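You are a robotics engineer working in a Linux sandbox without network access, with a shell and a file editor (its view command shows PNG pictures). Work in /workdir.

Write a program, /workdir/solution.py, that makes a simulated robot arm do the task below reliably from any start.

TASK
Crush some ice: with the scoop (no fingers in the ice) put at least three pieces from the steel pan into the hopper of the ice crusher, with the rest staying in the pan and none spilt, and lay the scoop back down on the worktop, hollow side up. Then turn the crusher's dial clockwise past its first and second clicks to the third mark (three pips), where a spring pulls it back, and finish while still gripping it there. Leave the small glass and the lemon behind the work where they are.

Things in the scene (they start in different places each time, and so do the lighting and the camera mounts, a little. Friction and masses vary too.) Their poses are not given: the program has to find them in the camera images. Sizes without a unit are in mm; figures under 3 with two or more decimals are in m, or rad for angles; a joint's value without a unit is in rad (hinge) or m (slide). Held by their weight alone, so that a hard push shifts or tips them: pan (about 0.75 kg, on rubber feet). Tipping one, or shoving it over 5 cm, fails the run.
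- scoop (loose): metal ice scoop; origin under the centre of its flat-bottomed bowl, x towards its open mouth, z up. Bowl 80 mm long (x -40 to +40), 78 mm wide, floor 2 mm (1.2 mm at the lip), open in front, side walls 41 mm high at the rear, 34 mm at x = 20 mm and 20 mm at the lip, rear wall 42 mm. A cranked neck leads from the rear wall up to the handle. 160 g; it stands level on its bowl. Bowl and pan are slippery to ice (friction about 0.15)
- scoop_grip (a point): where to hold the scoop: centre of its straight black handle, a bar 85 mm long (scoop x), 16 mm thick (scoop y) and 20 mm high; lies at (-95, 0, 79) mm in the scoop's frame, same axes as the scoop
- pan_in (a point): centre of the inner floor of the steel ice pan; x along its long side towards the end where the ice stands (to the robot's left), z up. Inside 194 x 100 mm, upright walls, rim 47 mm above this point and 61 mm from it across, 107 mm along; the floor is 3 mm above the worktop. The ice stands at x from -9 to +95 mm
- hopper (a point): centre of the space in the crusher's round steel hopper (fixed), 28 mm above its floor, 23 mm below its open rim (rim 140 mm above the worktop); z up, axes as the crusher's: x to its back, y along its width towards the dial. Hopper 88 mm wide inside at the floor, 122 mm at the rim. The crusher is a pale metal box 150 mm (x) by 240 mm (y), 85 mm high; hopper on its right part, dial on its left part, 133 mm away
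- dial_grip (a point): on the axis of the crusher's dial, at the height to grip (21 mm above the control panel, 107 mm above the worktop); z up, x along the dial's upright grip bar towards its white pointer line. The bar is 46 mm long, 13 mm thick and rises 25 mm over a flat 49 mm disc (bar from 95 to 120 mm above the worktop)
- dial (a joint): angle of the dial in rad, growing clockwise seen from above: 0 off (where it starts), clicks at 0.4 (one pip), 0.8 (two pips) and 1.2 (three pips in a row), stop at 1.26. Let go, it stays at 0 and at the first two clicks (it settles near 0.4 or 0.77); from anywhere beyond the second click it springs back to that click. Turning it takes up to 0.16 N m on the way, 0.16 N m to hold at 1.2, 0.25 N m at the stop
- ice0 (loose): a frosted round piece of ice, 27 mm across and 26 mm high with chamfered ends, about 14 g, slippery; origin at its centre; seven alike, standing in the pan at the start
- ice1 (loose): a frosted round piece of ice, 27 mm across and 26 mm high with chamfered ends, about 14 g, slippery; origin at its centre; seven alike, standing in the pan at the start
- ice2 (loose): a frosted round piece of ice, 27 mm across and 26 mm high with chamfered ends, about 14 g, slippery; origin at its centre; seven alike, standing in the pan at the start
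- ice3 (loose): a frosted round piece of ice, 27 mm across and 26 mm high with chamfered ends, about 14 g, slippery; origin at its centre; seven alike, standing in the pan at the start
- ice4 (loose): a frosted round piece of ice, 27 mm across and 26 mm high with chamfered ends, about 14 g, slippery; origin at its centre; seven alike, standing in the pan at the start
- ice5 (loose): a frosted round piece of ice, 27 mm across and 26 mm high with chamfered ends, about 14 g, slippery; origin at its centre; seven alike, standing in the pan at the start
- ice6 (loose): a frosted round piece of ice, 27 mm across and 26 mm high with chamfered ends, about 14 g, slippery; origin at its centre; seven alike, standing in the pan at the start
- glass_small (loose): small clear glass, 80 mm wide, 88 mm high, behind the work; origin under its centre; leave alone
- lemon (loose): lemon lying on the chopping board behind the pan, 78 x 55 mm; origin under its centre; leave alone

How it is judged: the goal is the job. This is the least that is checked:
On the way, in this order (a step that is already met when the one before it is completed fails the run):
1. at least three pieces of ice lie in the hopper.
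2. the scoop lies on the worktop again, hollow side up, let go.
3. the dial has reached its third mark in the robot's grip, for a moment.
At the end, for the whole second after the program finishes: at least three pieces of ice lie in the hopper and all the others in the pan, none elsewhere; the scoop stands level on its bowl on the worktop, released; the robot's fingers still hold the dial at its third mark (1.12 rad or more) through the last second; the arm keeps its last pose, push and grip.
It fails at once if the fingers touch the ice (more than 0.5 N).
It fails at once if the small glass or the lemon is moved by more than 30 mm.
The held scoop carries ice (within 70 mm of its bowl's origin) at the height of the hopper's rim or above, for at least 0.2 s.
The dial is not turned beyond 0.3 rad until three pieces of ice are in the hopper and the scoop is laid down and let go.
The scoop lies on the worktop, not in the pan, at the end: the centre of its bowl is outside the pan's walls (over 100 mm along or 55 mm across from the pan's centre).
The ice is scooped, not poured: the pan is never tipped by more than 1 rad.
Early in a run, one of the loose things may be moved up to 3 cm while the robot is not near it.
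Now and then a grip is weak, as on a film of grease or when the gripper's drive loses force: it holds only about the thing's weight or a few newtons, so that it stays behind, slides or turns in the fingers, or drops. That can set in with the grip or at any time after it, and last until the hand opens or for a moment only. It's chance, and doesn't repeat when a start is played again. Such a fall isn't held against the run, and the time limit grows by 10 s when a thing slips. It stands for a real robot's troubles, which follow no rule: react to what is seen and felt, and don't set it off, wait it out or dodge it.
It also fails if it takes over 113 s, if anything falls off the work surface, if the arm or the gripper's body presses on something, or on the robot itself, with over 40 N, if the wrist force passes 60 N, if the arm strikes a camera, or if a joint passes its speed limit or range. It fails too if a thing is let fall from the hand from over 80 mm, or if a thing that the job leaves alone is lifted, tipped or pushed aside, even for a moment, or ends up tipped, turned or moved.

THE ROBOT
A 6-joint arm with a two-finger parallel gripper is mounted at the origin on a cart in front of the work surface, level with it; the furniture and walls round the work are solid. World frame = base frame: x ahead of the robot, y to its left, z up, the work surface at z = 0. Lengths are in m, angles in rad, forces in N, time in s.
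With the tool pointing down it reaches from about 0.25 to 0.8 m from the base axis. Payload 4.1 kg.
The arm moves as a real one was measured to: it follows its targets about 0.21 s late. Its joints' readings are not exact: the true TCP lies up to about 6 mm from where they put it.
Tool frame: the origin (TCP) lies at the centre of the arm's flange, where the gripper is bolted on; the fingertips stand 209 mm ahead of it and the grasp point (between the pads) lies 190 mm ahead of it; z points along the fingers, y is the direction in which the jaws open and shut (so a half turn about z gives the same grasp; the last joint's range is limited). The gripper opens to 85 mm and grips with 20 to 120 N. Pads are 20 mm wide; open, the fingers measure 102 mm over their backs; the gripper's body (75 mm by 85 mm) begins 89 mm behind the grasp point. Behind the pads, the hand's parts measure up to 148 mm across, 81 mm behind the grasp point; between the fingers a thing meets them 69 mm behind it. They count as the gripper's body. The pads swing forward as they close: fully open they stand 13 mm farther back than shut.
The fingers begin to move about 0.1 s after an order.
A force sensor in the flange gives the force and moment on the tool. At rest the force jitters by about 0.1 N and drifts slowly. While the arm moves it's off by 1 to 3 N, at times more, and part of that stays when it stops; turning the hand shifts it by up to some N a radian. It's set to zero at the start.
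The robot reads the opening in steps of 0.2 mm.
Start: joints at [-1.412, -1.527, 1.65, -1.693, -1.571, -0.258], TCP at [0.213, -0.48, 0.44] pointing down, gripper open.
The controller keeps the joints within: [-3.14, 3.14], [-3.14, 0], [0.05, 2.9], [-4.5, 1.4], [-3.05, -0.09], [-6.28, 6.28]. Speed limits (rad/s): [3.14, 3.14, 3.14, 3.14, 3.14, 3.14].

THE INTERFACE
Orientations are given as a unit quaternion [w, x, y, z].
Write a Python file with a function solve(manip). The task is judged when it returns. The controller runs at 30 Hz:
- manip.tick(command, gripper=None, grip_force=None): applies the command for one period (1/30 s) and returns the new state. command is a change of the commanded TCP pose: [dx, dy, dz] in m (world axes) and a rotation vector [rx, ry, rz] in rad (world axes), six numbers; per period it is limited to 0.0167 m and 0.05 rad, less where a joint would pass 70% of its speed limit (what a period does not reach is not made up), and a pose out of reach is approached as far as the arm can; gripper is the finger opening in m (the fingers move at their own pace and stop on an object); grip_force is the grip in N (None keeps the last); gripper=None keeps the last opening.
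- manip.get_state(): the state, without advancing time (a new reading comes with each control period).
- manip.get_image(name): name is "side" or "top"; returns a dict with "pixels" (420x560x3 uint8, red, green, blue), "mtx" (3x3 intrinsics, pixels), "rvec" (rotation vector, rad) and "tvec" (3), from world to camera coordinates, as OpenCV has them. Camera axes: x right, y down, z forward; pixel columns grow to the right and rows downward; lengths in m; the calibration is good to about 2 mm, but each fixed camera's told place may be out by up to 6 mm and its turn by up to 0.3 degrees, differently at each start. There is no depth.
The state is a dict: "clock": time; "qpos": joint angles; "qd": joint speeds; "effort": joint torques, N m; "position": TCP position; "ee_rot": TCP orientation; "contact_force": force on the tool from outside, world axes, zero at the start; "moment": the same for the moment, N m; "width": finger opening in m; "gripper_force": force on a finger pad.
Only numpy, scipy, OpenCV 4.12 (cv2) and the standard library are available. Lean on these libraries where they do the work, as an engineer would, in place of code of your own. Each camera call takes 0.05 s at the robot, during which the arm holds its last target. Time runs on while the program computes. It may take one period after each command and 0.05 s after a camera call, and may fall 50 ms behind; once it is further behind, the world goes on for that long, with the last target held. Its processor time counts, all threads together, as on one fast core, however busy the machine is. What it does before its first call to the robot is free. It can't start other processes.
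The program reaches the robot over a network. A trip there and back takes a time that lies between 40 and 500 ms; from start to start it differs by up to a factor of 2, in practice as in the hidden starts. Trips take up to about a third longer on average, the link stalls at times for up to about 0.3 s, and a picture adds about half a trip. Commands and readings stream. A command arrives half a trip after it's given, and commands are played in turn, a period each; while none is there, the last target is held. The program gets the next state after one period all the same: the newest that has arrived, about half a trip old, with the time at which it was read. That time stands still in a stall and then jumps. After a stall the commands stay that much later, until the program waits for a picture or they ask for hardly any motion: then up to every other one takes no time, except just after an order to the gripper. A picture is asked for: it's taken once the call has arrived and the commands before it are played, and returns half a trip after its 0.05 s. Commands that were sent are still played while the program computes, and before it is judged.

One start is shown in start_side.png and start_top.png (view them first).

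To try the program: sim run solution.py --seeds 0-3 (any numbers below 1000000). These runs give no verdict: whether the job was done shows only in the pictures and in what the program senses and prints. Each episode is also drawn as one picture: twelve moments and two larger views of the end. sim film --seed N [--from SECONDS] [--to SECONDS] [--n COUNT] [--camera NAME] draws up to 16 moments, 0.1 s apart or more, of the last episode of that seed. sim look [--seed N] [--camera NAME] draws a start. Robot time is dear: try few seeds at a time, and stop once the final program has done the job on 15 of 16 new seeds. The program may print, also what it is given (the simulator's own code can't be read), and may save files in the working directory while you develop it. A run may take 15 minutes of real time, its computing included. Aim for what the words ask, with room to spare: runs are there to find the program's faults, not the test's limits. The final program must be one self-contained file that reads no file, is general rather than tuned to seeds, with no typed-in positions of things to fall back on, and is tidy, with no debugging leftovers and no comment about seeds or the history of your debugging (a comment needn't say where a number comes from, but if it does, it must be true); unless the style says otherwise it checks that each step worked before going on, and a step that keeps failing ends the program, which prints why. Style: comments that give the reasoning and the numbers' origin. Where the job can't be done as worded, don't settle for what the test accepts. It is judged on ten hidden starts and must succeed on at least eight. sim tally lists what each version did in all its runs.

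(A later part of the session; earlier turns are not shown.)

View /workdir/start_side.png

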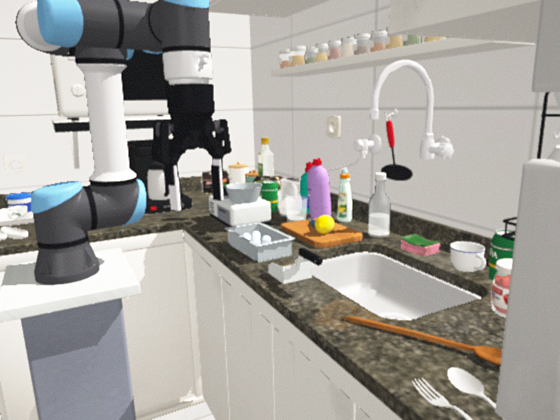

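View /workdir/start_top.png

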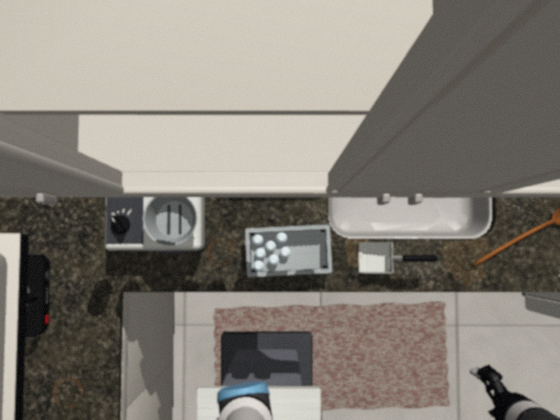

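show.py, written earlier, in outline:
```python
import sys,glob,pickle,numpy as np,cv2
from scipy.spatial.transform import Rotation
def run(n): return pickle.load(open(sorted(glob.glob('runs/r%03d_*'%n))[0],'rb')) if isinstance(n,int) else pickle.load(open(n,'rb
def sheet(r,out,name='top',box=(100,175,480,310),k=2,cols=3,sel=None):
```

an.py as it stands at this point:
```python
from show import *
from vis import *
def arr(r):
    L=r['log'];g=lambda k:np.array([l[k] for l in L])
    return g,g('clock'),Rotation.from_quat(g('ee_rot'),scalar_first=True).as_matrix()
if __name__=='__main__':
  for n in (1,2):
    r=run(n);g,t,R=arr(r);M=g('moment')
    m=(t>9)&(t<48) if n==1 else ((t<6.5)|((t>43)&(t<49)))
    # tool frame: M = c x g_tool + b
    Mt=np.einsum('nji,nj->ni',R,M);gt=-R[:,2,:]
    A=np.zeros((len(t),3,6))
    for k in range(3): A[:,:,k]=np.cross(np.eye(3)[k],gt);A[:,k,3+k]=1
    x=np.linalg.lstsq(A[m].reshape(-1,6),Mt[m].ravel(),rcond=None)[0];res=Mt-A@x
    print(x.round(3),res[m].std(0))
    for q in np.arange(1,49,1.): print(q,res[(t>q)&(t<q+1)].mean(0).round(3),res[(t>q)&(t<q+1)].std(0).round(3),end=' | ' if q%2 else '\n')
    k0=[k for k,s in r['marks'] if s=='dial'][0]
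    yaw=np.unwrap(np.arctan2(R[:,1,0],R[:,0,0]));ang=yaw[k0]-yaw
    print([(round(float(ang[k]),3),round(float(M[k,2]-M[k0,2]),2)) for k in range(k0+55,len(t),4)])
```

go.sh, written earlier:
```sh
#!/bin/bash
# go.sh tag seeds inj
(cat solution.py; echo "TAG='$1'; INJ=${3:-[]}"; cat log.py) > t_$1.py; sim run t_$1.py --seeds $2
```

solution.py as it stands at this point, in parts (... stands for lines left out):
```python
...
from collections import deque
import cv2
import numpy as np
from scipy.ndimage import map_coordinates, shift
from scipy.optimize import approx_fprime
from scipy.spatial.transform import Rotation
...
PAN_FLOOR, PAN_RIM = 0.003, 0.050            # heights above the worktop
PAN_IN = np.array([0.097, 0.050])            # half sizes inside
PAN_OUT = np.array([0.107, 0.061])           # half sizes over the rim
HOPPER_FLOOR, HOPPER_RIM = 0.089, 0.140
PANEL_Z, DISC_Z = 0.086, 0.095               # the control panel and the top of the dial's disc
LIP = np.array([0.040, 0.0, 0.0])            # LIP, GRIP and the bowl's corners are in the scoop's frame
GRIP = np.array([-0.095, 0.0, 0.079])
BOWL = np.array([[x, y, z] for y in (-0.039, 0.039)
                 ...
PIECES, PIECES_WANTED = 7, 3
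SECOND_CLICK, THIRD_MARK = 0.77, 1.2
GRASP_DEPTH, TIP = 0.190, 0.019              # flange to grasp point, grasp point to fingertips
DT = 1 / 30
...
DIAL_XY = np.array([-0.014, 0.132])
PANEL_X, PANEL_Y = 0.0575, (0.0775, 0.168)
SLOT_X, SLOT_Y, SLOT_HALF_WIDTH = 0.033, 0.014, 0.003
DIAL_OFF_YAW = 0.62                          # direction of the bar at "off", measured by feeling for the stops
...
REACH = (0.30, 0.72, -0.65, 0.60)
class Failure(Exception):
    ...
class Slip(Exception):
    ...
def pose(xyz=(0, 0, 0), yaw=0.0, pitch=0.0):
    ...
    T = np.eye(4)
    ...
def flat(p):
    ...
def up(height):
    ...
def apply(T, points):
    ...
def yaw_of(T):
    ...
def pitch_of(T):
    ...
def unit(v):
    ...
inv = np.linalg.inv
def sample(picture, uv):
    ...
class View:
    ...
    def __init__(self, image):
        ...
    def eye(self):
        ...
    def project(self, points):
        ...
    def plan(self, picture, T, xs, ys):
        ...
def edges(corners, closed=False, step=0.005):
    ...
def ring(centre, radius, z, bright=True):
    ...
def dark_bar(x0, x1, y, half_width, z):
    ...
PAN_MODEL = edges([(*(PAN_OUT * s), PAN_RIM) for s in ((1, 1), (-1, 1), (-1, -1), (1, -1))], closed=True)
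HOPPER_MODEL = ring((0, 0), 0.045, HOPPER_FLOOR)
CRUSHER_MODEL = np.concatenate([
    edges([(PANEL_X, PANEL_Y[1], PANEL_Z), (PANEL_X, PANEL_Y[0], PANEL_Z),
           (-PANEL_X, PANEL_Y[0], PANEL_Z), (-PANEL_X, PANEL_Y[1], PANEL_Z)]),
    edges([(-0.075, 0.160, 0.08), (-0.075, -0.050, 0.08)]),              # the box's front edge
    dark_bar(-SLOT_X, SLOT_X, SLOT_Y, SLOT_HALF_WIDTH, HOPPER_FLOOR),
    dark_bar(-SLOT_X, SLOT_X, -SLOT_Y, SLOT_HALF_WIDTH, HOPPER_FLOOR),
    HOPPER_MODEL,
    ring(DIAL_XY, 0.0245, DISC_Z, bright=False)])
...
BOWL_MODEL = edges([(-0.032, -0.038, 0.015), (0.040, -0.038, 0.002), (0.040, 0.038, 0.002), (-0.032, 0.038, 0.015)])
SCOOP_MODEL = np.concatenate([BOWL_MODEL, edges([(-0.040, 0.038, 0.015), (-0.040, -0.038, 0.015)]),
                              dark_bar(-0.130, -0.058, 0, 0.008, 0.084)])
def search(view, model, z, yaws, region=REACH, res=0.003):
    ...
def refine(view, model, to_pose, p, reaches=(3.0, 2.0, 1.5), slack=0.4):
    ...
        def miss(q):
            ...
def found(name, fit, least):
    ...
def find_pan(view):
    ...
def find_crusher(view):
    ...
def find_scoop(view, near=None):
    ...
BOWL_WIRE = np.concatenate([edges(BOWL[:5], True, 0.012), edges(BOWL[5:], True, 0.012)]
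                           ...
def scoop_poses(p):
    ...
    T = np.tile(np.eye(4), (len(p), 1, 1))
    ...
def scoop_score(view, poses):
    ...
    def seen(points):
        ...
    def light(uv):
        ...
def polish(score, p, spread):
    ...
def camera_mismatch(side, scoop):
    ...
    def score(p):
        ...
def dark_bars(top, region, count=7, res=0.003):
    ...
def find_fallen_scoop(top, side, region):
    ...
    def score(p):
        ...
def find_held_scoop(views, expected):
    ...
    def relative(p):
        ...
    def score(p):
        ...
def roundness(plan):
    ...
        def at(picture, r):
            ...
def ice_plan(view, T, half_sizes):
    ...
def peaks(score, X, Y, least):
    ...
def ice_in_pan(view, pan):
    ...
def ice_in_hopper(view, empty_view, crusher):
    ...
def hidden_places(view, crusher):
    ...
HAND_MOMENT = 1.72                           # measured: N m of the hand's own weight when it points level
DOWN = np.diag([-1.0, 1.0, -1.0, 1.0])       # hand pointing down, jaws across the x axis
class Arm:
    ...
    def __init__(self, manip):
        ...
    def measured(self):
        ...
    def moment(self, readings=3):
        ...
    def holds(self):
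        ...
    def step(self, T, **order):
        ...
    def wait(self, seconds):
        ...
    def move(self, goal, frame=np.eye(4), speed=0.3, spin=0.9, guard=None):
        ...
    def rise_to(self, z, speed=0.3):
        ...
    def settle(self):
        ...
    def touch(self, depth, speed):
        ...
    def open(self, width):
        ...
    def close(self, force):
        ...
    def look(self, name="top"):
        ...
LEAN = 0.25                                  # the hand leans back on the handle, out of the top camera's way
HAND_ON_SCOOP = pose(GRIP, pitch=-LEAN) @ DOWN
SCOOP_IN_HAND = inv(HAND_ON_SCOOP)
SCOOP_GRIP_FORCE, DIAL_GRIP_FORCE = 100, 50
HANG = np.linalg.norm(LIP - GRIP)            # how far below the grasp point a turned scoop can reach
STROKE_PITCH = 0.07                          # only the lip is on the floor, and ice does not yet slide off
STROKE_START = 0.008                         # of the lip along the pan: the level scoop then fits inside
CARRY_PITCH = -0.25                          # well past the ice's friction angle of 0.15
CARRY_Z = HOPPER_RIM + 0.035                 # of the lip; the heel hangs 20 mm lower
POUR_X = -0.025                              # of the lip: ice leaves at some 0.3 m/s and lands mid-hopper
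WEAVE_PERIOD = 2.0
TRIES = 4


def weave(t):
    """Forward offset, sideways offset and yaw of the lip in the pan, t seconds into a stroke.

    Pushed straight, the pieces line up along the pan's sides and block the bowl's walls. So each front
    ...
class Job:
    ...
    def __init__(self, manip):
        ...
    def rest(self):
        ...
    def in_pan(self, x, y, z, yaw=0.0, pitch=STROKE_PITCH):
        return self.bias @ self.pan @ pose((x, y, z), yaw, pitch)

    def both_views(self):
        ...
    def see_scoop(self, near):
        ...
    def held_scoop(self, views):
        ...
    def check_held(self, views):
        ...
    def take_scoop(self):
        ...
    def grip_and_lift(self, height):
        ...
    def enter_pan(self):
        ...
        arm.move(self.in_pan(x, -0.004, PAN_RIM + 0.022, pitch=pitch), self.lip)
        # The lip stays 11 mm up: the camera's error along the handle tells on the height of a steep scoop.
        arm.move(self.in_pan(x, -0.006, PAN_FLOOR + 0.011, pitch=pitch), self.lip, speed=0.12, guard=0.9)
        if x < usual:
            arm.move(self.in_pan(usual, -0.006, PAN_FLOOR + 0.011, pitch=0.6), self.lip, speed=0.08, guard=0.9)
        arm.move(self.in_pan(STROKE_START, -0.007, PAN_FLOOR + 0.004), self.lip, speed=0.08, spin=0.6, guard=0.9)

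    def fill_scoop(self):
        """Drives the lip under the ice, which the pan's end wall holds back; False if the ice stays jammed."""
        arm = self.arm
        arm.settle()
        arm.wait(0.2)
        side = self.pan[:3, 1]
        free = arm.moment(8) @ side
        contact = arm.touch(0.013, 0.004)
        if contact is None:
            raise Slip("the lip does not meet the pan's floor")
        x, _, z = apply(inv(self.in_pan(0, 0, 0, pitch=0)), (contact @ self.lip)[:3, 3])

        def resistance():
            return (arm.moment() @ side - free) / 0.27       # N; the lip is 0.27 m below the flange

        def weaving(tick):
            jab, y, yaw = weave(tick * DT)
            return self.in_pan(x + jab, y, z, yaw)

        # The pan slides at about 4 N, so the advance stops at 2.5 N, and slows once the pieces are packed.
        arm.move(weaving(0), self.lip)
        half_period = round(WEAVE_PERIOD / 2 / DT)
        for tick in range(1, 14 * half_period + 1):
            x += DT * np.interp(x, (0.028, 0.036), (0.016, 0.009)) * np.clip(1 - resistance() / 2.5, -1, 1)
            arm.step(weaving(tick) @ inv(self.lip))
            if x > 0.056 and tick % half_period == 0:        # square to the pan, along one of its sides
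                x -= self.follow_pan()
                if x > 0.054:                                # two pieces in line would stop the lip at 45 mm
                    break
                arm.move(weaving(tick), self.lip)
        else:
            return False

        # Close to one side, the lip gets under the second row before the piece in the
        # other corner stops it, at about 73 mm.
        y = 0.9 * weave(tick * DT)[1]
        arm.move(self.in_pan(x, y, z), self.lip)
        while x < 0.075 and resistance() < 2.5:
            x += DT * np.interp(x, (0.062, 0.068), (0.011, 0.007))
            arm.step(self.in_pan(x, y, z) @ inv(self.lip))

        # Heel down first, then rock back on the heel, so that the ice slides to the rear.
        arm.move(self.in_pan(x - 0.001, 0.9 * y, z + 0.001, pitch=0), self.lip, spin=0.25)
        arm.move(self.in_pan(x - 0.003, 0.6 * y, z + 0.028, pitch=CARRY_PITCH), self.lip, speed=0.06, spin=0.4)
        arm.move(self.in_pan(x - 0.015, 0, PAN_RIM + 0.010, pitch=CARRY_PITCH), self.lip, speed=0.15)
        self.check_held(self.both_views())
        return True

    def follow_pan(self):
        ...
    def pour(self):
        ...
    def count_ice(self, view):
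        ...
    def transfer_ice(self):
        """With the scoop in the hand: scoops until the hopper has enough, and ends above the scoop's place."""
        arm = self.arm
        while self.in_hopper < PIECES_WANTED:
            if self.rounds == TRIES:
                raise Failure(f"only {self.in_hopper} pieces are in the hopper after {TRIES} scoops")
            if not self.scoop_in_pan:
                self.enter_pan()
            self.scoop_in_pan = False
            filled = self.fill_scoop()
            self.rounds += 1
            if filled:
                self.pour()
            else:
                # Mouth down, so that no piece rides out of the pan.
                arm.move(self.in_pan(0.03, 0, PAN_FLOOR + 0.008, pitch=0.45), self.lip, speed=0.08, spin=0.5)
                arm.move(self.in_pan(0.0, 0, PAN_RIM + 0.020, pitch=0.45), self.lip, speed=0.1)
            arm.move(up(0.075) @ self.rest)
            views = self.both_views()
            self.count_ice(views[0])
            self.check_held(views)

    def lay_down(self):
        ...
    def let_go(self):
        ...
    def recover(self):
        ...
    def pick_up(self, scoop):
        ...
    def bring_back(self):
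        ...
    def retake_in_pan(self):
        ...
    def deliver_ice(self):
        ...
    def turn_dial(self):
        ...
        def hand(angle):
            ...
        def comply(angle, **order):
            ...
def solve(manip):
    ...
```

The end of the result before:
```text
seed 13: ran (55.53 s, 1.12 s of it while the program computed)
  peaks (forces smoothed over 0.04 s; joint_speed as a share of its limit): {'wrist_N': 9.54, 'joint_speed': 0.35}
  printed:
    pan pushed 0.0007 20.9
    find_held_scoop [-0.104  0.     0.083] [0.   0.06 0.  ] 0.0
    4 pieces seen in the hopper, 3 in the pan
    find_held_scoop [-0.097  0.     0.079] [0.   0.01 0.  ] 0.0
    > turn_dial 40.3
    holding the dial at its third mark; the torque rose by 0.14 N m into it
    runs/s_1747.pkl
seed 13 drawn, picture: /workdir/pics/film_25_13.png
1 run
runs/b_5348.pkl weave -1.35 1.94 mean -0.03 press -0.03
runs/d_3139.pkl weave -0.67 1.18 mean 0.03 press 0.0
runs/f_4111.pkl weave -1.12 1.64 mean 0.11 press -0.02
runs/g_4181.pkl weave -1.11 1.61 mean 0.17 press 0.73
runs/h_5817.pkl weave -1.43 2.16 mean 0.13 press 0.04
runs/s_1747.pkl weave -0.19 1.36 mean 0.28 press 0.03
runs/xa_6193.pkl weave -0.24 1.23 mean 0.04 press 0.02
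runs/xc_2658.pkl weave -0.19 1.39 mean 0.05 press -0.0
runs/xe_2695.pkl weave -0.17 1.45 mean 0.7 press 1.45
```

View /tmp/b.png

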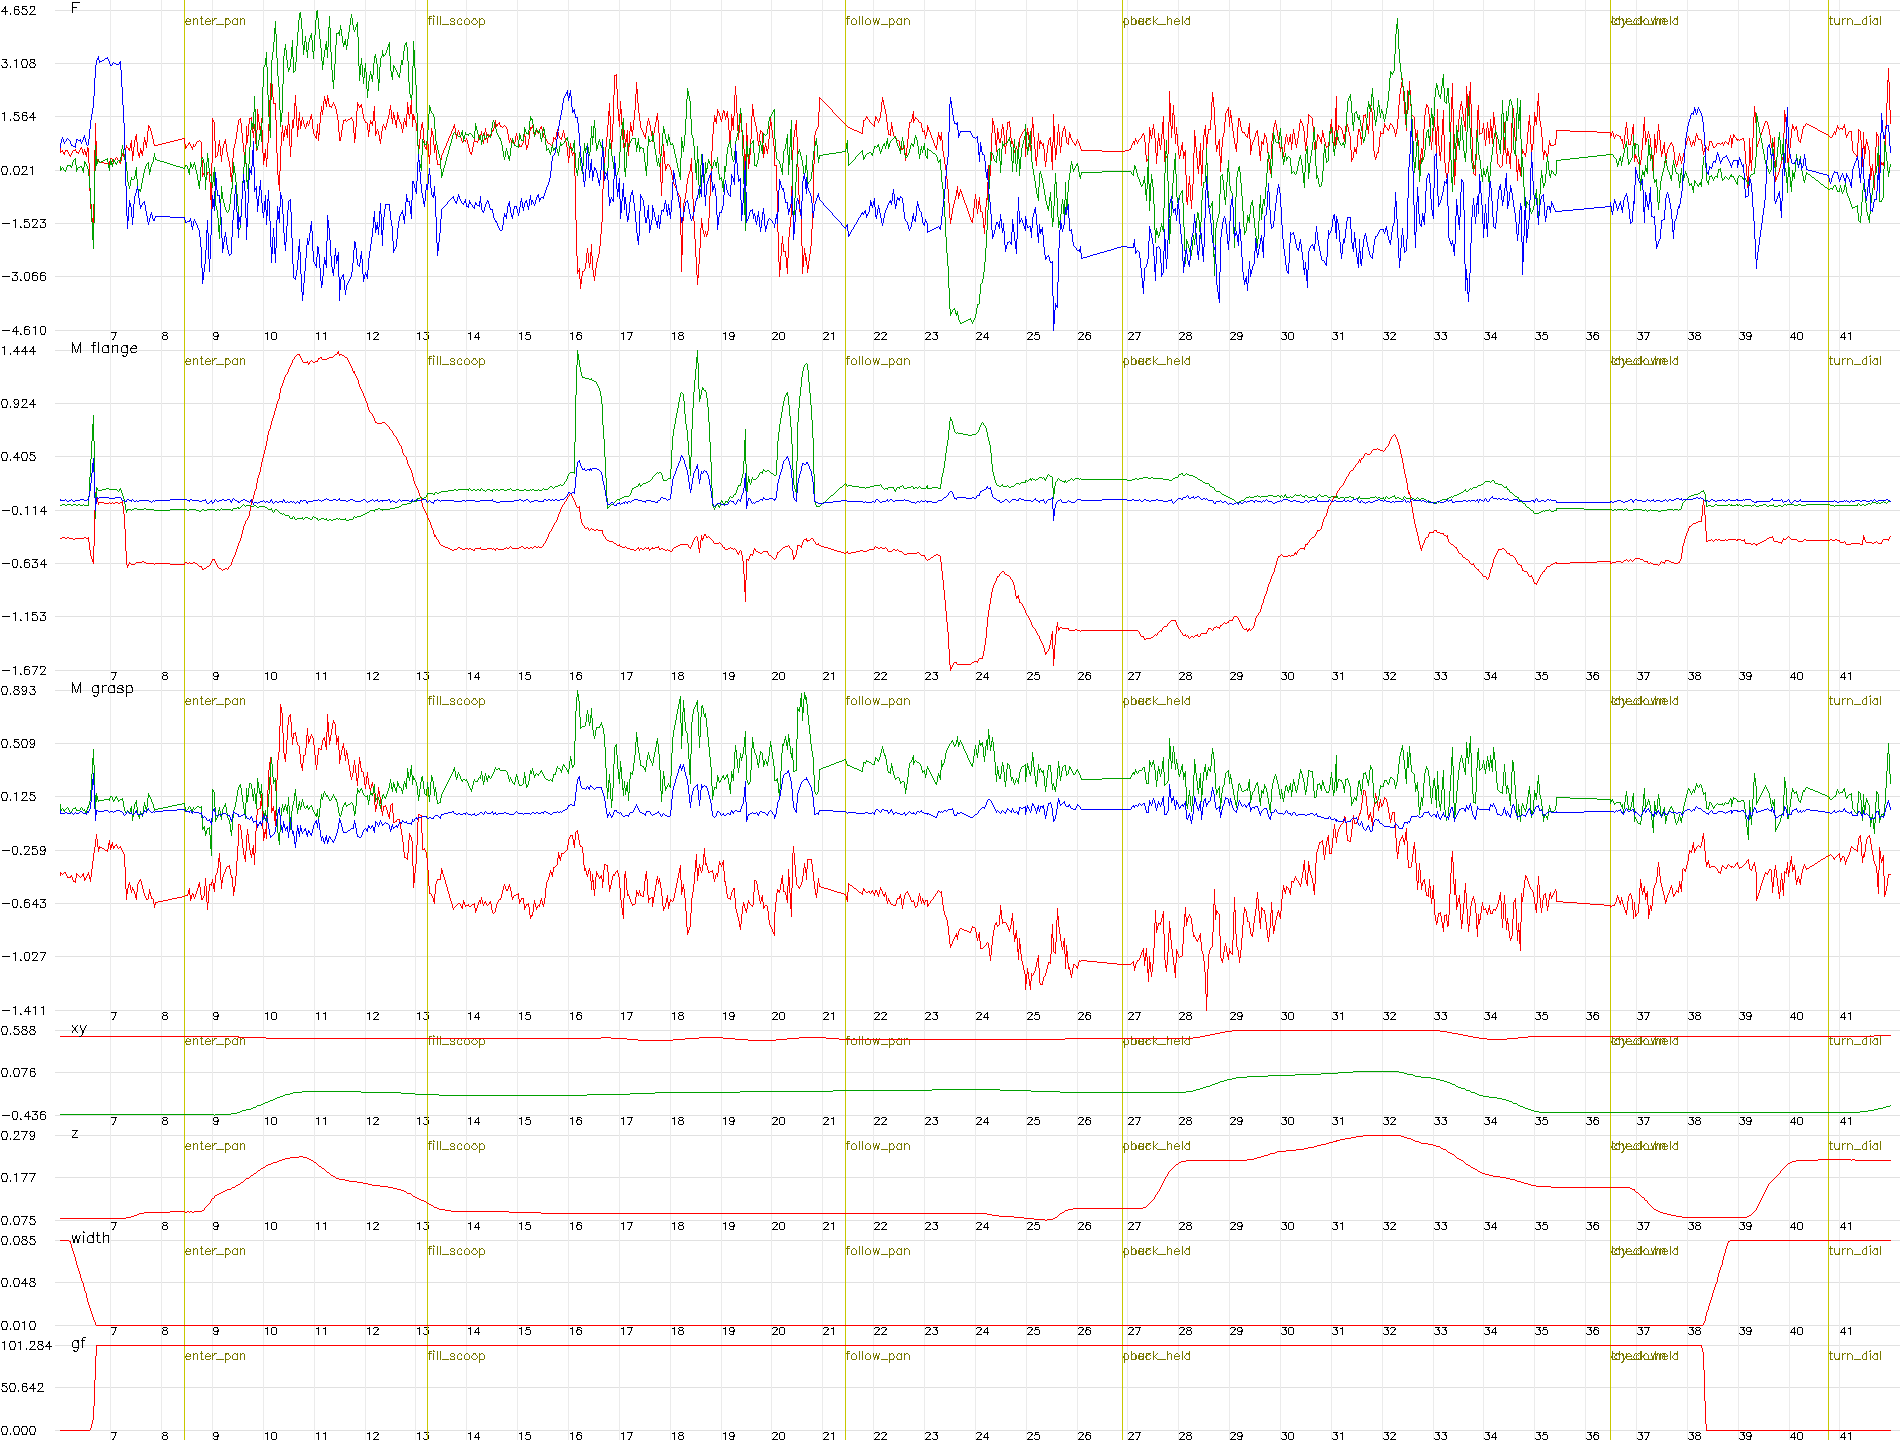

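```bash
cd /workdir; python3 - <<'E'
s=open('solution.py').read()
s=s.replace("return self.bias @ self.pan @ pose((x, y, z), yaw, pitch)","return self.bias @ self.pan @ pose((x, y + PAN_TRIM, z), yaw, pitch)")
s=s.replace("WEAVE_PERIOD = 2.0\n","PAN_TRIM = 0.0015                            # measured: the bowl meets the pan's far side this much early\nWEAVE_PERIOD = 2.0\n")
open('solution.py','w').write(s)
from show import *; from an import arr; import glob
for f in sorted(glob.glob('runs/[f-z]*_*')):
    r=run(f);m=dict((s,k) for k,s in r['marks'][::-1])
    if 'enter_pan' not in m: continue
    g,t,R=arr(r);M=g('moment')-np.cross(R[:,:,2],(0,0,-1.72));M=(M+np.roll(M,1,0)+np.roll(M,2,0))/3
    k0=m['enter_pan']+35;k1=m['fill_scoop'];w=M[k0:k1]
    print(f,np.linalg.norm(w[:,None]-w[None],axis=2).max().round(2))
E
sed -n '/^# =* The job/,$p' solution.py; awk 'length>120{print FILENAME": "FNR}' solution.py; wc -l solution.py
```

```text
runs/f_4111.pkl 0.48
runs/g_4181.pkl 0.49
runs/h_5817.pkl 0.39
runs/s_1747.pkl 0.59
runs/xa_6193.pkl 0.53
runs/xc_2658.pkl 0.59
runs/xe_2695.pkl 0.52
# ========================================= The job ========================================

LEAN = 0.25                                  # the hand leans back on the handle, out of the top camera's way
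HAND_ON_SCOOP = pose(GRIP, pitch=-LEAN) @ DOWN
SCOOP_IN_HAND = inv(HAND_ON_SCOOP)
SCOOP_GRIP_FORCE, DIAL_GRIP_FORCE = 100, 50
HANG = np.linalg.norm(LIP - GRIP)            # how far below the grasp point a turned scoop can reach
STROKE_PITCH = 0.07                          # only the lip is on the floor, and ice does not yet slide off
STROKE_START = 0.008                         # of the lip along the pan: the level scoop then fits inside
CARRY_PITCH = -0.25                          # well past the ice's friction angle of 0.15
CARRY_Z = HOPPER_RIM + 0.035                 # of the lip; the heel hangs 20 mm lower
POUR_X = -0.025                              # of the lip: ice leaves at some 0.3 m/s and lands mid-hopper
PAN_TRIM = 0.0015                            # measured: the bowl meets the pan's far side this much early
WEAVE_PERIOD = 2.0
TRIES = 4


def weave(t):
    """Forward offset, sideways offset and yaw of the lip in the pan, t seconds into a stroke.

    Pushed straight, the pieces line up along the pan's sides and block the bowl's walls. So each front
    corner in turn jabs in along the pan's side and hooks the piece there inwards. The amplitudes and
    the yaw's lead were chosen in a model of sliding discs. It starts square, along the pan's right side."""
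    phase = 2 * np.pi * t / WEAVE_PERIOD
    yaw = 0.19 * np.sin(phase)
    play = PAN_IN[1] - BOWL[-1, 1] * np.cos(yaw)
    heel = 2 * LIP[0] * np.sin(yaw)                          # the heel must stay inside the pan too
    y = np.clip(0.0143 * np.sin(phase - 1.1), max(heel, 0) - play, min(heel, 0) + play)
    return -0.0025 * np.sin(2 * (phase - 1.1)), y, yaw


class Job:
    """`pan`, `crusher` and `scoop` are poses as the top camera sees them; `bias` takes them to the arm's frame."""

    def __init__(self, manip):
        self.arm = Arm(manip)
        self.first_top, side = self.arm.look(), self.arm.look("side")
        self.crusher = find_crusher(self.first_top)
        self.first_pan = self.pan = find_pan(self.first_top)
        self.scoop = find_scoop(self.first_top)
        self.side_mismatch = camera_mismatch(side, self.scoop)
        self.bias = np.eye(4)
        self.place = self.scoop              # where the scoop is put back
        self.lip = SCOOP_IN_HAND @ pose(LIP)
        self.left = ice_in_pan(self.first_top, self.pan)
        self.seen_at_first = min(len(self.left), PIECES)     # in glaring light not all of them show
        self.room_unseen = hidden_places(self.first_top, self.crusher)
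        self.in_hopper = 0
        self.rounds = 0
        self.scoop_in_pan = False

    @property
    def rest(self):
        """The hand's pose with the scoop standing in its place."""
        return self.bias @ self.place @ HAND_ON_SCOOP

    def in_pan(self, x, y, z, yaw=0.0, pitch=STROKE_PITCH):
        return self.bias @ self.pan @ pose((x, y + PAN_TRIM, z), yaw, pitch)

    def both_views(self):
        self.arm.settle()
        top, side = self.arm.look(), self.arm.look("side")
        side.t = side.t + self.side_mismatch
        return top, side

    def see_scoop(self, near):
        self.arm.settle()
        try:
            self.scoop = find_scoop(self.arm.look(), near)
        except Failure:
            raise Slip("the scoop is not seen standing on the worktop") from None

    def held_scoop(self, views):
        return find_held_scoop(views, inv(self.bias) @ self.arm.target @ self.lip @ pose(-LIP))

    def check_held(self, views):
        """A greasy grip keeps its force, so only the cameras show that the scoop has turned in it."""
        moved, margin = self.held_scoop(views)
        if margin > 0.15:
            raise Slip(f"the scoop has turned {pitch_of(moved):.1f} rad in the fingers")

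    # ---- Taking the scoop ----

    def take_scoop(self):
        """Takes it from the worktop, looking again until the last moment since it may be moved."""
        arm = self.arm
        height = 0.05
        arm.move(up(height) @ self.bias @ self.scoop @ HAND_ON_SCOOP)
        for _ in range(TRIES):
            self.see_scoop(self.scoop)
            grasp = self.bias @ self.scoop @ HAND_ON_SCOOP
            miss = grasp[:3, 3] - arm.target[:3, 3]
            if np.linalg.norm(miss) < 0.008:
                break
            if height and np.linalg.norm(miss[:2]) > 0.01:
                arm.move(up(height) @ grasp)
            arm.move(grasp, speed=0.15)
            height = 0
        else:
            raise Failure("the scoop does not stay where it is seen")
        self.grip_and_lift(0.015)

        # The pads have centred the handle, so where the bowl is now seen shows how far the camera
        # and the arm disagree across it. Along it, the offset is simply part of the grip.
        view = arm.look()
        told = arm.target @ SCOOP_IN_HAND
        start = inv(self.bias) @ told
        (along, across), share = refine(view, BOWL_MODEL, lambda p: start @ pose((*p, 0)),
                                        np.zeros(2), (7.0, 4.0, 2.5, 2.0), slack=1.0)
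        if share < 0.4 or abs(along) > 0.012:
            raise Slip("the scoop is not seen where it was gripped")
        self.bias = pose(-told[:3, 1] * across) @ self.bias
        self.lip = SCOOP_IN_HAND @ pose(LIP + (along, 0, 0))
        self.pan = find_pan(view)
        self.left = ice_in_pan(view, self.pan)

    def grip_and_lift(self, height):
        arm = self.arm
        arm.wait(0.2)
        empty = arm.moment(6)
        arm.close(SCOOP_GRIP_FORCE)
        arm.move(up(height) @ arm.target, speed=0.1)
        arm.settle()
        arm.wait(0.1)
        # 160 g some 0.12 m ahead of the flange is 0.19 N m; resting on its lip it is under half of that.
        if (arm.moment(5) - empty) @ arm.target[:3, 1] < 0.11:
            raise Slip("the scoop's weight is not felt")

    # ---- Scooping and pouring ----

    def enter_pan(self):
        """Mouth first behind the rearmost piece, as the level scoop is longer than the free floor."""
        arm = self.arm
        usual = -0.020                                       # the ice starts at -9 mm
        x = np.clip(min((piece[0] for piece in self.left), default=0) - 0.024, -0.060, usual)
        pitch = np.interp(x, (-0.060, usual), (0.92, 0.6))   # the bowl's floor passes 6 mm over the rear rim
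        arm.rise_to(GRIP[2] + PAN_RIM + 0.015)
        arm.move(self.in_pan(x, -0.004, PAN_RIM + 0.022, pitch=pitch), self.lip)
        # The lip stays 11 mm up: the camera's error along the handle tells on the height of a steep scoop.
        arm.move(self.in_pan(x, -0.006, PAN_FLOOR + 0.011, pitch=pitch), self.lip, speed=0.12, guard=0.9)
        if x < usual:
            arm.move(self.in_pan(usual, -0.006, PAN_FLOOR + 0.011, pitch=0.6), self.lip, speed=0.08, guard=0.9)
        arm.move(self.in_pan(STROKE_START, -0.007, PAN_FLOOR + 0.004), self.lip, speed=0.08, spin=0.6, guard=0.9)

    def fill_scoop(self):
        """Drives the lip under the ice, which the pan's end wall holds back; False if the ice stays jammed."""
        arm = self.arm
        arm.settle()
        arm.wait(0.2)
        side = self.pan[:3, 1]
        free = arm.moment(8) @ side
        contact = arm.touch(0.013, 0.004)
        if contact is None:
            raise Slip("the lip does not meet the pan's floor")
        x, _, z = apply(inv(self.in_pan(0, 0, 0, pitch=0)), (contact @ self.lip)[:3, 3])

        def resistance():
            return (arm.moment() @ side - free) / 0.27       # N; the lip is 0.27 m below the flange

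        def weaving(tick):
            jab, y, yaw = weave(tick * DT)
            return self.in_pan(x + jab, y, z, yaw)

        # The pan slides at about 4 N, so the advance stops at 2.5 N, and slows once the pieces are packed.
        arm.move(weaving(0), self.lip)
        half_period = round(WEAVE_PERIOD / 2 / DT)
        for tick in range(1, 14 * half_period + 1):
            x += DT * np.interp(x, (0.028, 0.036), (0.016, 0.009)) * np.clip(1 - resistance() / 2.5, -1, 1)
            arm.step(weaving(tick) @ inv(self.lip))
            if x > 0.056 and tick % half_period == 0:        # square to the pan, along one of its sides
                x -= self.follow_pan()
                if x > 0.054:                                # two pieces in line would stop the lip at 45 mm
                    break
                arm.move(weaving(tick), self.lip)
        else:
            return False

        # Close to one side, the lip gets under the second row before the piece in the
        # other corner stops it, at about 73 mm.
        y = 0.9 * weave(tick * DT)[1]
        arm.move(self.in_pan(x, y, z), self.lip)
        while x < 0.075 and resistance() < 2.5:
            x += DT * np.interp(x, (0.062, 0.068), (0.011, 0.007))
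            arm.step(self.in_pan(x, y, z) @ inv(self.lip))

        # Heel down first, then rock back on the heel, so that the ice slides to the rear.
        arm.move(self.in_pan(x - 0.001, 0.9 * y, z + 0.001, pitch=0), self.lip, spin=0.25)
        arm.move(self.in_pan(x - 0.003, 0.6 * y, z + 0.028, pitch=CARRY_PITCH), self.lip, speed=0.06, spin=0.4)
        arm.move(self.in_pan(x - 0.015, 0, PAN_RIM + 0.010, pitch=CARRY_PITCH), self.lip, speed=0.15)
        self.check_held(self.both_views())
        return True

    def follow_pan(self):
        """Finds the pan again by the end that the hand leaves in view; returns how far it has been pushed along."""
        view, old = self.arm.look(), self.pan
        model = PAN_MODEL[PAN_MODEL[:, 0, 0] > 0]
        region = np.repeat(old[:2, 3], 2) + (-0.10, 0.10, -0.05, 0.17)
        p = search(view, model, PAN_RIM, yaw_of(old) + np.arange(-0.15, 0.16, 0.05), region)
        self.pan = found("pan", refine(view, model, flat, p), 0.35)
        if np.linalg.norm((self.pan - self.first_pan)[:2, 3]) > 0.040:
            raise Failure("the ice is jammed, and the pan slides instead")
        return apply(inv(old), self.pan[:3, 3])[0]

    def pour(self):
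        arm = self.arm
        hopper = pose((self.bias @ self.crusher)[:3, 3], np.pi / 2)
        arm.move(up(CARRY_Z - (arm.target @ self.lip)[2, 3]) @ arm.target, speed=0.25)
        arm.move(hopper @ pose((POUR_X, 0, CARRY_Z), pitch=CARRY_PITCH), self.lip, speed=0.25)
        arm.move(hopper @ pose((POUR_X, 0, HOPPER_RIM + 0.012), pitch=0.08), self.lip, spin=0.6)
        # Slowly through the friction angle, so that the pieces leave slowly.
        arm.move(hopper @ pose((POUR_X, 0, HOPPER_RIM + 0.005), pitch=0.5), self.lip, spin=0.35)
        arm.wait(0.3)
        arm.move(hopper @ pose((-0.06, 0, HOPPER_RIM + 0.025), pitch=0.1), self.lip)
        arm.move(self.in_pan(-0.02, 0, PAN_RIM + 0.05, pitch=0), self.lip)

    def count_ice(self, view):
        """Where part of the hopper is hidden, pieces that have left the pan are taken to be in that part."""
        self.pan = find_pan(view)
        self.left = ice_in_pan(view, self.pan)
        seen = len(ice_in_hopper(view, self.first_top, self.crusher))
        self.in_hopper = max(seen, min(self.seen_at_first - len(self.left), seen + self.room_unseen) if seen else 0)
        print(f"{seen} pieces seen in the hopper, {len(self.left)} in the pan")

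    def transfer_ice(self):
        """With the scoop in the hand: scoops until the hopper has enough, and ends above the scoop's place."""
        arm = self.arm
        while self.in_hopper < PIECES_WANTED:
            if self.rounds == TRIES:
                raise Failure(f"only {self.in_hopper} pieces are in the hopper after {TRIES} scoops")
            if not self.scoop_in_pan:
                self.enter_pan()
            self.scoop_in_pan = False
            filled = self.fill_scoop()
            self.rounds += 1
            if filled:
                self.pour()
            else:
                # Mouth down, so that no piece rides out of the pan.
                arm.move(self.in_pan(0.03, 0, PAN_FLOOR + 0.008, pitch=0.45), self.lip, speed=0.08, spin=0.5)
                arm.move(self.in_pan(0.0, 0, PAN_RIM + 0.020, pitch=0.45), self.lip, speed=0.1)
            arm.move(up(0.075) @ self.rest)
            views = self.both_views()
            self.count_ice(views[0])
            self.check_held(views)

    def lay_down(self):
        arm = self.arm
        arm.move(up(0.010) @ self.rest, speed=0.15, guard=0.9)
        arm.move(up(0.0015) @ self.rest, speed=0.03)
        arm.settle()
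        self.let_go()
        self.see_scoop(self.place)
        if np.linalg.norm((self.scoop - self.place)[:3, 3]) > 0.025:
            raise Slip("the scoop does not stand where it was put")

    def let_go(self):
        """Opens the hand and lifts it clear of the scoop, the hopper and the dial."""
        self.arm.open(0.085)
        self.arm.rise_to(max(self.arm.target[2, 3] + 0.04, GRIP[2] + HOPPER_RIM))

    # ---- After a slip ----

    def recover(self):
        """Gets the scoop to stand level again, on the worktop or on the pan's floor, with the hand clear."""
        arm = self.arm
        for _ in range(TRIES):
            try:
                arm.grip = 0.0
                arm.settle()
                # Low down, the scoop is on the worktop or the pan's floor already, or just over it.
                if arm.holds() and arm.state["gripper_force"] > 2 and arm.target[2, 3] > GRIP[2] + 0.03:
                    self.bring_back()
                self.let_go()
                arm.move(up(0.16) @ self.rest)
                top, side = self.both_views()
                self.count_ice(top)
                scoop = find_fallen_scoop(top, side, (*REACH[:2], self.rest[1, 3] - 0.12, self.crusher[1, 3] + 0.10))
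                level = scoop[2, 2] > np.cos(0.2) and scoop[2, 3] < 0.013
                self.scoop_in_pan = level and self.in_hopper < PIECES_WANTED and np.all(
                    np.abs(apply(inv(self.pan), scoop[:3, 3])[:2]) < PAN_IN) and scoop[:3, 0] @ self.pan[:3, 0] > 0.9
                near_its_place = np.linalg.norm((scoop - self.place)[:2, 3]) < 0.05
                if self.scoop_in_pan or level and near_its_place and scoop[1, 0] > 0.8:
                    yaw = yaw_of(scoop)
                    self.scoop = flat((*(apply(scoop, GRIP) - apply(pose(yaw=yaw), GRIP))[:2], yaw))
                    return
                self.pick_up(scoop)
            except Slip as slip:
                print(f"slip: {slip}")
        raise Failure("cannot get the scoop to stand level again")

    def pick_up(self, scoop):
        """Grips a scoop that lies askew, by its handle, with the jaws level."""
        arm = self.arm
        yaw = yaw_of(scoop)
        if abs(np.arctan2(scoop[2, 1], scoop[2, 2])) > 0.8:
            raise Failure("the scoop has fallen on its side")
        # The hand stays within 0.6 rad of upright and the fingertips 10 mm over the worktop.
        point = np.maximum(apply(self.bias @ scoop, GRIP) + (0, 0, 0.003), (-np.inf, -np.inf, TIP + 0.010))
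        grasp = pose(point, yaw, np.clip(pitch_of(scoop) - LEAN, -0.6, 0.6)) @ DOWN
        above = grasp @ up(-0.06)
        arm.move(up(max(0, 0.24 - above[2, 3])) @ above)
        arm.open(0.060)
        arm.move(above)
        arm.move(grasp, speed=0.08)
        arm.settle()
        arm.close(SCOOP_GRIP_FORCE)
        self.lip = SCOOP_IN_HAND @ pose(LIP)
        arm.rise_to(max(point[2], GRIP[2]) + 0.04, speed=0.1)

    def bring_back(self):
        """Sets a scoop that sits anyhow in the fingers down in its place."""
        arm = self.arm
        arm.grip = 1.0                                       # a weak grip will do; an empty hand will not
        by_crusher = np.linalg.norm((arm.target - self.crusher)[:2, 3]) < 0.22
        arm.rise_to((HOPPER_RIM if by_crusher else PAN_RIM) + HANG + 0.015, speed=0.2)
        arm.move(up(arm.target[2, 3] - self.rest[2, 3]) @ self.rest, speed=0.25)
        arm.move(up(HANG + 0.025 - self.rest[2, 3]) @ self.rest)
        moved, _ = self.held_scoop(self.both_views())
        lip = self.lip @ pose(-LIP) @ moved @ pose(LIP)
        place = self.rest @ self.lip

        # Turning the hand levels a raised mouth and a slightly lowered one. What is left over is
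        # taken out on the worktop: the scoop pivots on its lip and turns in a light grip.
        hanging = pitch_of(arm.target @ lip)
        pitch = hanging if hanging > 0.4 else 0.03
        arm.move(up(0.011) @ place @ pose(pitch=pitch), lip, speed=0.15, spin=0.6)
        arm.settle()
        arm.wait(0.2)
        contact = arm.touch(0.024, 0.006)
        if contact is None:
            return
        arm.move(contact)
        if hanging > 0.4:
            arm.step(arm.target, grip_force=20)
            pivot, hand = arm.target @ lip, arm.target.copy()
            reach = inv(lip)[:3, 3]
            for turned in np.linspace(0, pitch, round(pitch / 0.4 / DT)):
                hand[:3, 3] = apply(pivot @ pose(pitch=-turned), reach)
                arm.step(hand.copy())
        arm.settle()

    def retake_in_pan(self):
        """Grips the scoop where it stands in the pan, leaving any ice in it, ready for another stroke."""
        arm = self.arm
        grasp = self.bias @ up(PAN_FLOOR) @ self.scoop @ HAND_ON_SCOOP
        arm.move(up(0.05) @ grasp)
        arm.move(grasp, speed=0.15)
        arm.settle()
        self.lip = SCOOP_IN_HAND @ pose(LIP)
        self.grip_and_lift(0.005)
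        x = apply(inv(self.pan) @ self.scoop, LIP)[0]
        arm.move(self.in_pan(np.clip(x - 0.008, STROKE_START, 0.05), -0.007, PAN_FLOOR + 0.005), self.lip, speed=0.05)

    def deliver_ice(self):
        """Ends with enough ice in the hopper and the scoop standing on the worktop, let go."""
        for _ in range(TRIES):
            try:
                if self.scoop_in_pan:
                    self.retake_in_pan()
                else:
                    self.take_scoop()
                self.transfer_ice()
                self.lay_down()
                return
            except Slip as slip:
                print(f"slip: {slip}")
            self.recover()
            if self.in_hopper >= PIECES_WANTED:
                return
        raise Failure("the scoop keeps slipping")

    # ---- The dial ----

    def turn_dial(self):
        arm = self.arm
        # The fingertips stay 8 mm over the disc, more than the arm's 6 mm of error.
        off = self.bias @ self.crusher @ pose((*DIAL_XY, DISC_Z + 0.008 + TIP), DIAL_OFF_YAW) @ DOWN
        centre = off[:3, 3].copy()

        def hand(angle):
            T = pose(yaw=-angle) @ off
            T[:3, 3] = centre
            return T

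        def comply(angle, **order):
            """One period in which the hand gives way sideways, since the dial's axis is known only to a cm.

            Force and position are read together, so adding the yield to the position read (not to the
            target) points at the unloaded place however late the reading is. Returns the dial's torque."""
            M = arm.moment() - free
            force = np.array([-M[1], M[0]]) / 0.2            # the pads meet the bar 0.2 m from the flange
            centre[:2] += 0.2 * (arm.measured()[:2, 3] + force / 16000 - centre[:2])     # about 16 N per mm
            arm.step(hand(angle), **order)
            return M[2]

        start = 0.02                                         # just off the lower stop
        arm.move(up(0.08) @ hand(start))
        for _ in range(TRIES):
            arm.move(hand(start), speed=0.12)
            arm.settle()
            arm.wait(0.2)
            free = arm.moment(8)
            angle = start
            try:
                # Slowly and lightly at first: one finger meets the bar before the other.
                for width in np.linspace(0.050, 0.010, 50):
                    comply(angle, gripper=width, grip_force=20)
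                for _ in range(round(2 / DT)):
                    comply(angle, gripper=0.0, grip_force=DIAL_GRIP_FORCE)
                    if arm.state["gripper_force"] > 0.8 * DIAL_GRIP_FORCE:
                        break
                arm.grip = DIAL_GRIP_FORCE
                torques = []
                for s in np.minimum(np.arange(0, 5.7, DT) / 4.5, 1):     # 4.5 s of turning, then holding
                    angle = start + (THIRD_MARK + 0.01 - start) * s * s * (3 - 2 * s)    # the pads yield 0.01
                    torque = comply(angle)
                    if angle > 1.0:
                        torques.append(torque)
                # The torque's zero wanders as the hand turns, so the check is on its rise into the third
                # click (measured: about 0.1 N m). Pads that lie flat on the bar are under 13 mm apart.
                rise = np.mean(torques[-8:]) - min(torques)
                if rise < 0.04 or arm.state["width"] > 0.013:
                    raise Slip("the dial has not come round with the hand")
                print(f"holding the dial at its third mark; the torque rose by {rise:.2f} N m into it")
                return
            except Slip as slip:
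                print(f"slip: {slip}")
            # Let go, the dial falls to a click; closing the pads turns it to the hand's angle again.
            arm.open(0.070)
            start = min(angle, SECOND_CLICK)
        raise Failure("cannot keep hold of the dial")


def solve(manip):
    try:
        job = Job(manip)
        job.deliver_ice()
        job.turn_dial()
    except Failure as failure:
        print(f"stopped: {failure}")
965 solution.py
```

```bash
cd /workdir; sed -i 's/"""A greasy grip keeps its force, so only the cameras show that the scoop has turned in it."""/"""A grip can slip without losing its force; then only the cameras show that the scoop has turned."""/' solution.py; grep -c '^def \|^class ' solution.py; grep '^def \|^class ' solution.py | sort | uniq -d; sim run solution.py --seeds 100-107
```

```text
37
seed 100: ran (53.98 s, 0.67 s of it while the program computed)
  peaks (forces smoothed over 0.04 s; joint_speed as a share of its limit): {'wrist_N': 34.49, 'joint_speed': 0.34}
  printed:
    4 pieces seen in the hopper, 3 in the pan
    holding the dial at its third mark; the torque rose by 0.11 N m into it
seed 101: ran (52.91 s, 0.7 s of it while the program computed)
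  peaks (forces smoothed over 0.04 s; joint_speed as a share of its limit): {'wrist_N': 15.27, 'joint_speed': 0.32}
  printed:
    4 pieces seen in the hopper, 3 in the pan
    holding the dial at its third mark; the torque rose by 0.12 N m into it
seed 102: ran (24.42 s, 1.56 s of it while the program computed)
  peaks (forces smoothed over 0.04 s; joint_speed as a share of its limit): {'wrist_N': 4.4, 'joint_speed': 0.24}
  printed:
    slip: the scoop has met something where it should be clear
    0 pieces seen in the hopper, 7 in the pan
    stopped: cannot find the fallen scoop
seed 103: ran (56.31 s, 0.79 s of it while the program computed)
  peaks (forces smoothed over 0.04 s; joint_speed as a share of its limit): {'wrist_N': 28.46, 'joint_speed': 0.3}
  printed:
    4 pieces seen in the hopper, 3 in the pan
    holding the dial at its third mark; the torque rose by 0.07 N m into it
seed 104: ran (51.82 s, 0.74 s of it while the program computed)
  peaks (forces smoothed over 0.04 s; joint_speed as a share of its limit): {'wrist_N': 6.45, 'joint_speed': 0.33}
  printed:
    4 pieces seen in the hopper, 3 in the pan
    holding the dial at its third mark; the torque rose by 0.11 N m into it
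seed 105: ran (65.04 s, 0.79 s of it while the program computed)
  peaks (forces smoothed over 0.04 s; joint_speed as a share of its limit): {'wrist_N': 27.0, 'joint_speed': 0.32}
  printed:
    4 pieces seen in the hopper, 3 in the pan
    slip: the dial has not come round with the hand
    holding the dial at its third mark; the torque rose by 0.10 N m into it
seed 106: ran (54.09 s, 0.75 s of it while the program computed)
  peaks (forces smoothed over 0.04 s; joint_speed as a share of its limit): {'wrist_N': 21.78, 'joint_speed': 0.31}
  printed:
    4 pieces seen in the hopper, 3 in the pan
    holding the dial at its third mark; the torque rose by 0.10 N m into it
seed 107: ran (53.82 s, 0.71 s of it while the program computed)
  peaks (forces smoothed over 0.04 s; joint_speed as a share of its limit): {'wrist_N': 30.4, 'joint_speed': 0.3}
  printed:
    4 pieces seen in the hopper, 2 in the pan
    holding the dial at its third mark; the torque rose by 0.14 N m into it
seed 100 drawn, picture: /workdir/pics/film_33_100.png
seed 101 drawn, picture: /workdir/pics/film_33_101.png
seed 102 drawn, picture: /workdir/pics/film_33_102.png
seed 103 drawn, picture: /workdir/pics/film_33_103.png
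seed 104 drawn, picture: /workdir/pics/film_33_104.png
seed 105 drawn, picture: /workdir/pics/film_33_105.png
seed 106 drawn, picture: /workdir/pics/film_33_106.png
seed 107 drawn, picture: /workdir/pics/film_33_107.png
8 run
```

View /workdir/pics/film_33_102.png

```bash
cd /workdir; sim film --seed 102 --from 8 --to 15 --n 16; ./go.sh m 102; ./go.sh n 100
```

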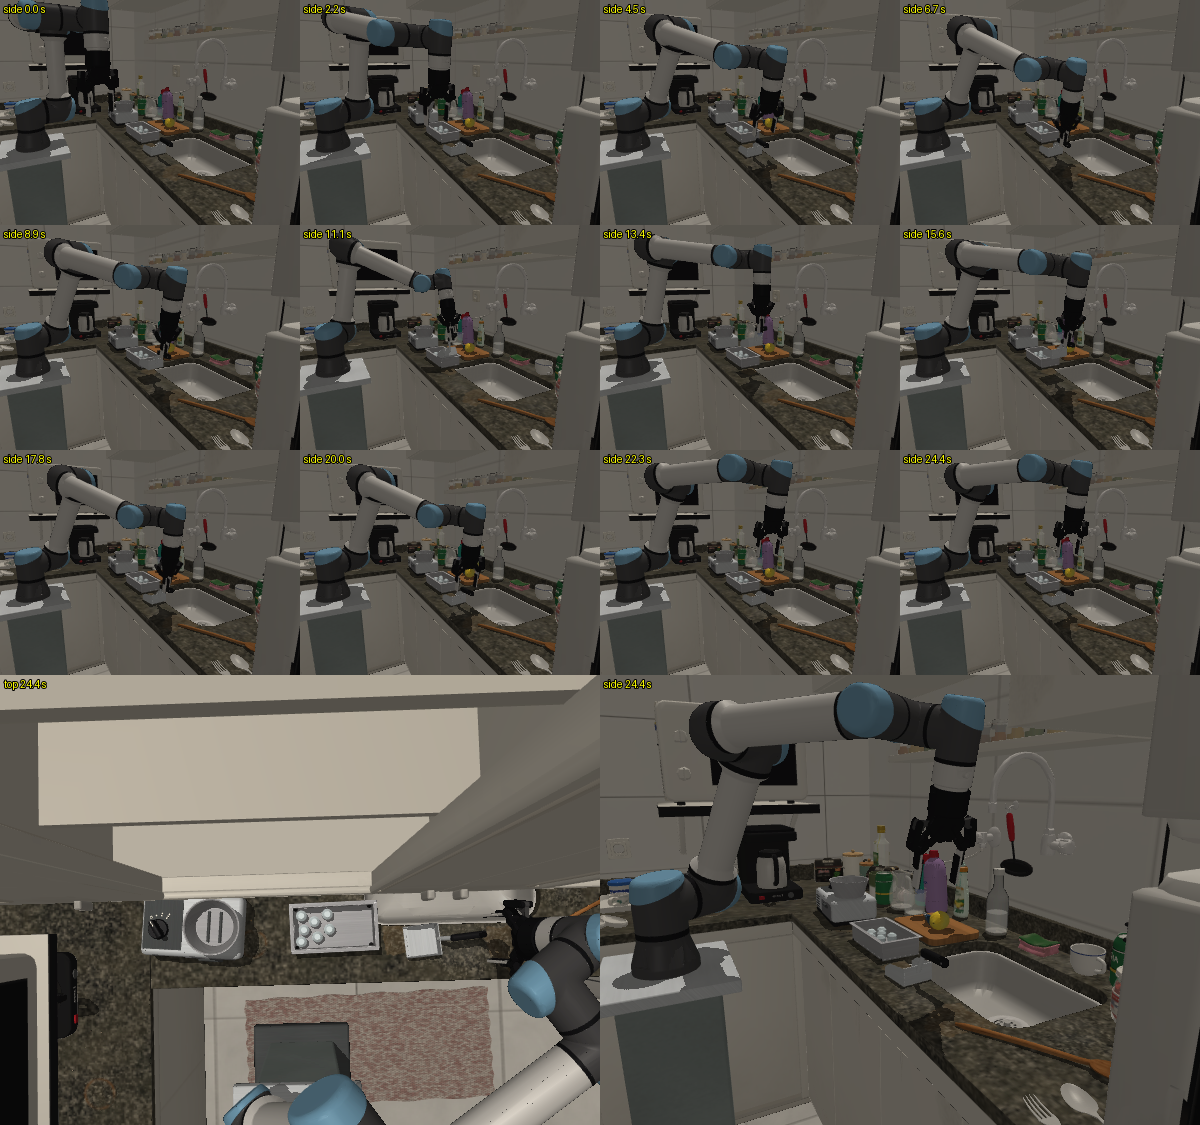

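```text
picture: /workdir/pics/part_1_102.png
seed 102: ran (26.01 s, 1.85 s of it while the program computed)
  peaks (forces smoothed over 0.04 s; joint_speed as a share of its limit): {'wrist_N': 12.84, 'joint_speed': 0.24}
  printed:
    slip: the scoop has met something where it should be clear
    > recover 10.8
    > bring_back 11.5
    find_held_scoop [-0.104  0.     0.081] [0.   0.04 0.  ] 0.0
    0 pieces seen in the hopper, 7 in the pan
    stopped: cannot find the fallen scoop
    runs/m_47.pkl
seed 102 drawn, picture: /workdir/pics/film_34_102.png
1 run
seed 100: ran (54.48 s, 1.16 s of it while the program computed)
  peaks (forces smoothed over 0.04 s; joint_speed as a share of its limit): {'wrist_N': 33.67, 'joint_speed': 0.34}
  printed:
    pan pushed -0.0 19.5
    find_held_scoop [-0.094  0.     0.08 ] [0.   0.06 0.  ] 0.0
    4 pieces seen in the hopper, 3 in the pan
    find_held_scoop [-0.097  0.     0.08 ] [ 0.   -0.01  0.  ] 0.0
    > turn_dial 39.0
    holding the dial at its third mark; the torque rose by 0.11 N m into it
    runs/n_7265.pkl
seed 100 drawn, picture: /workdir/pics/film_35_100.png
1 run
```

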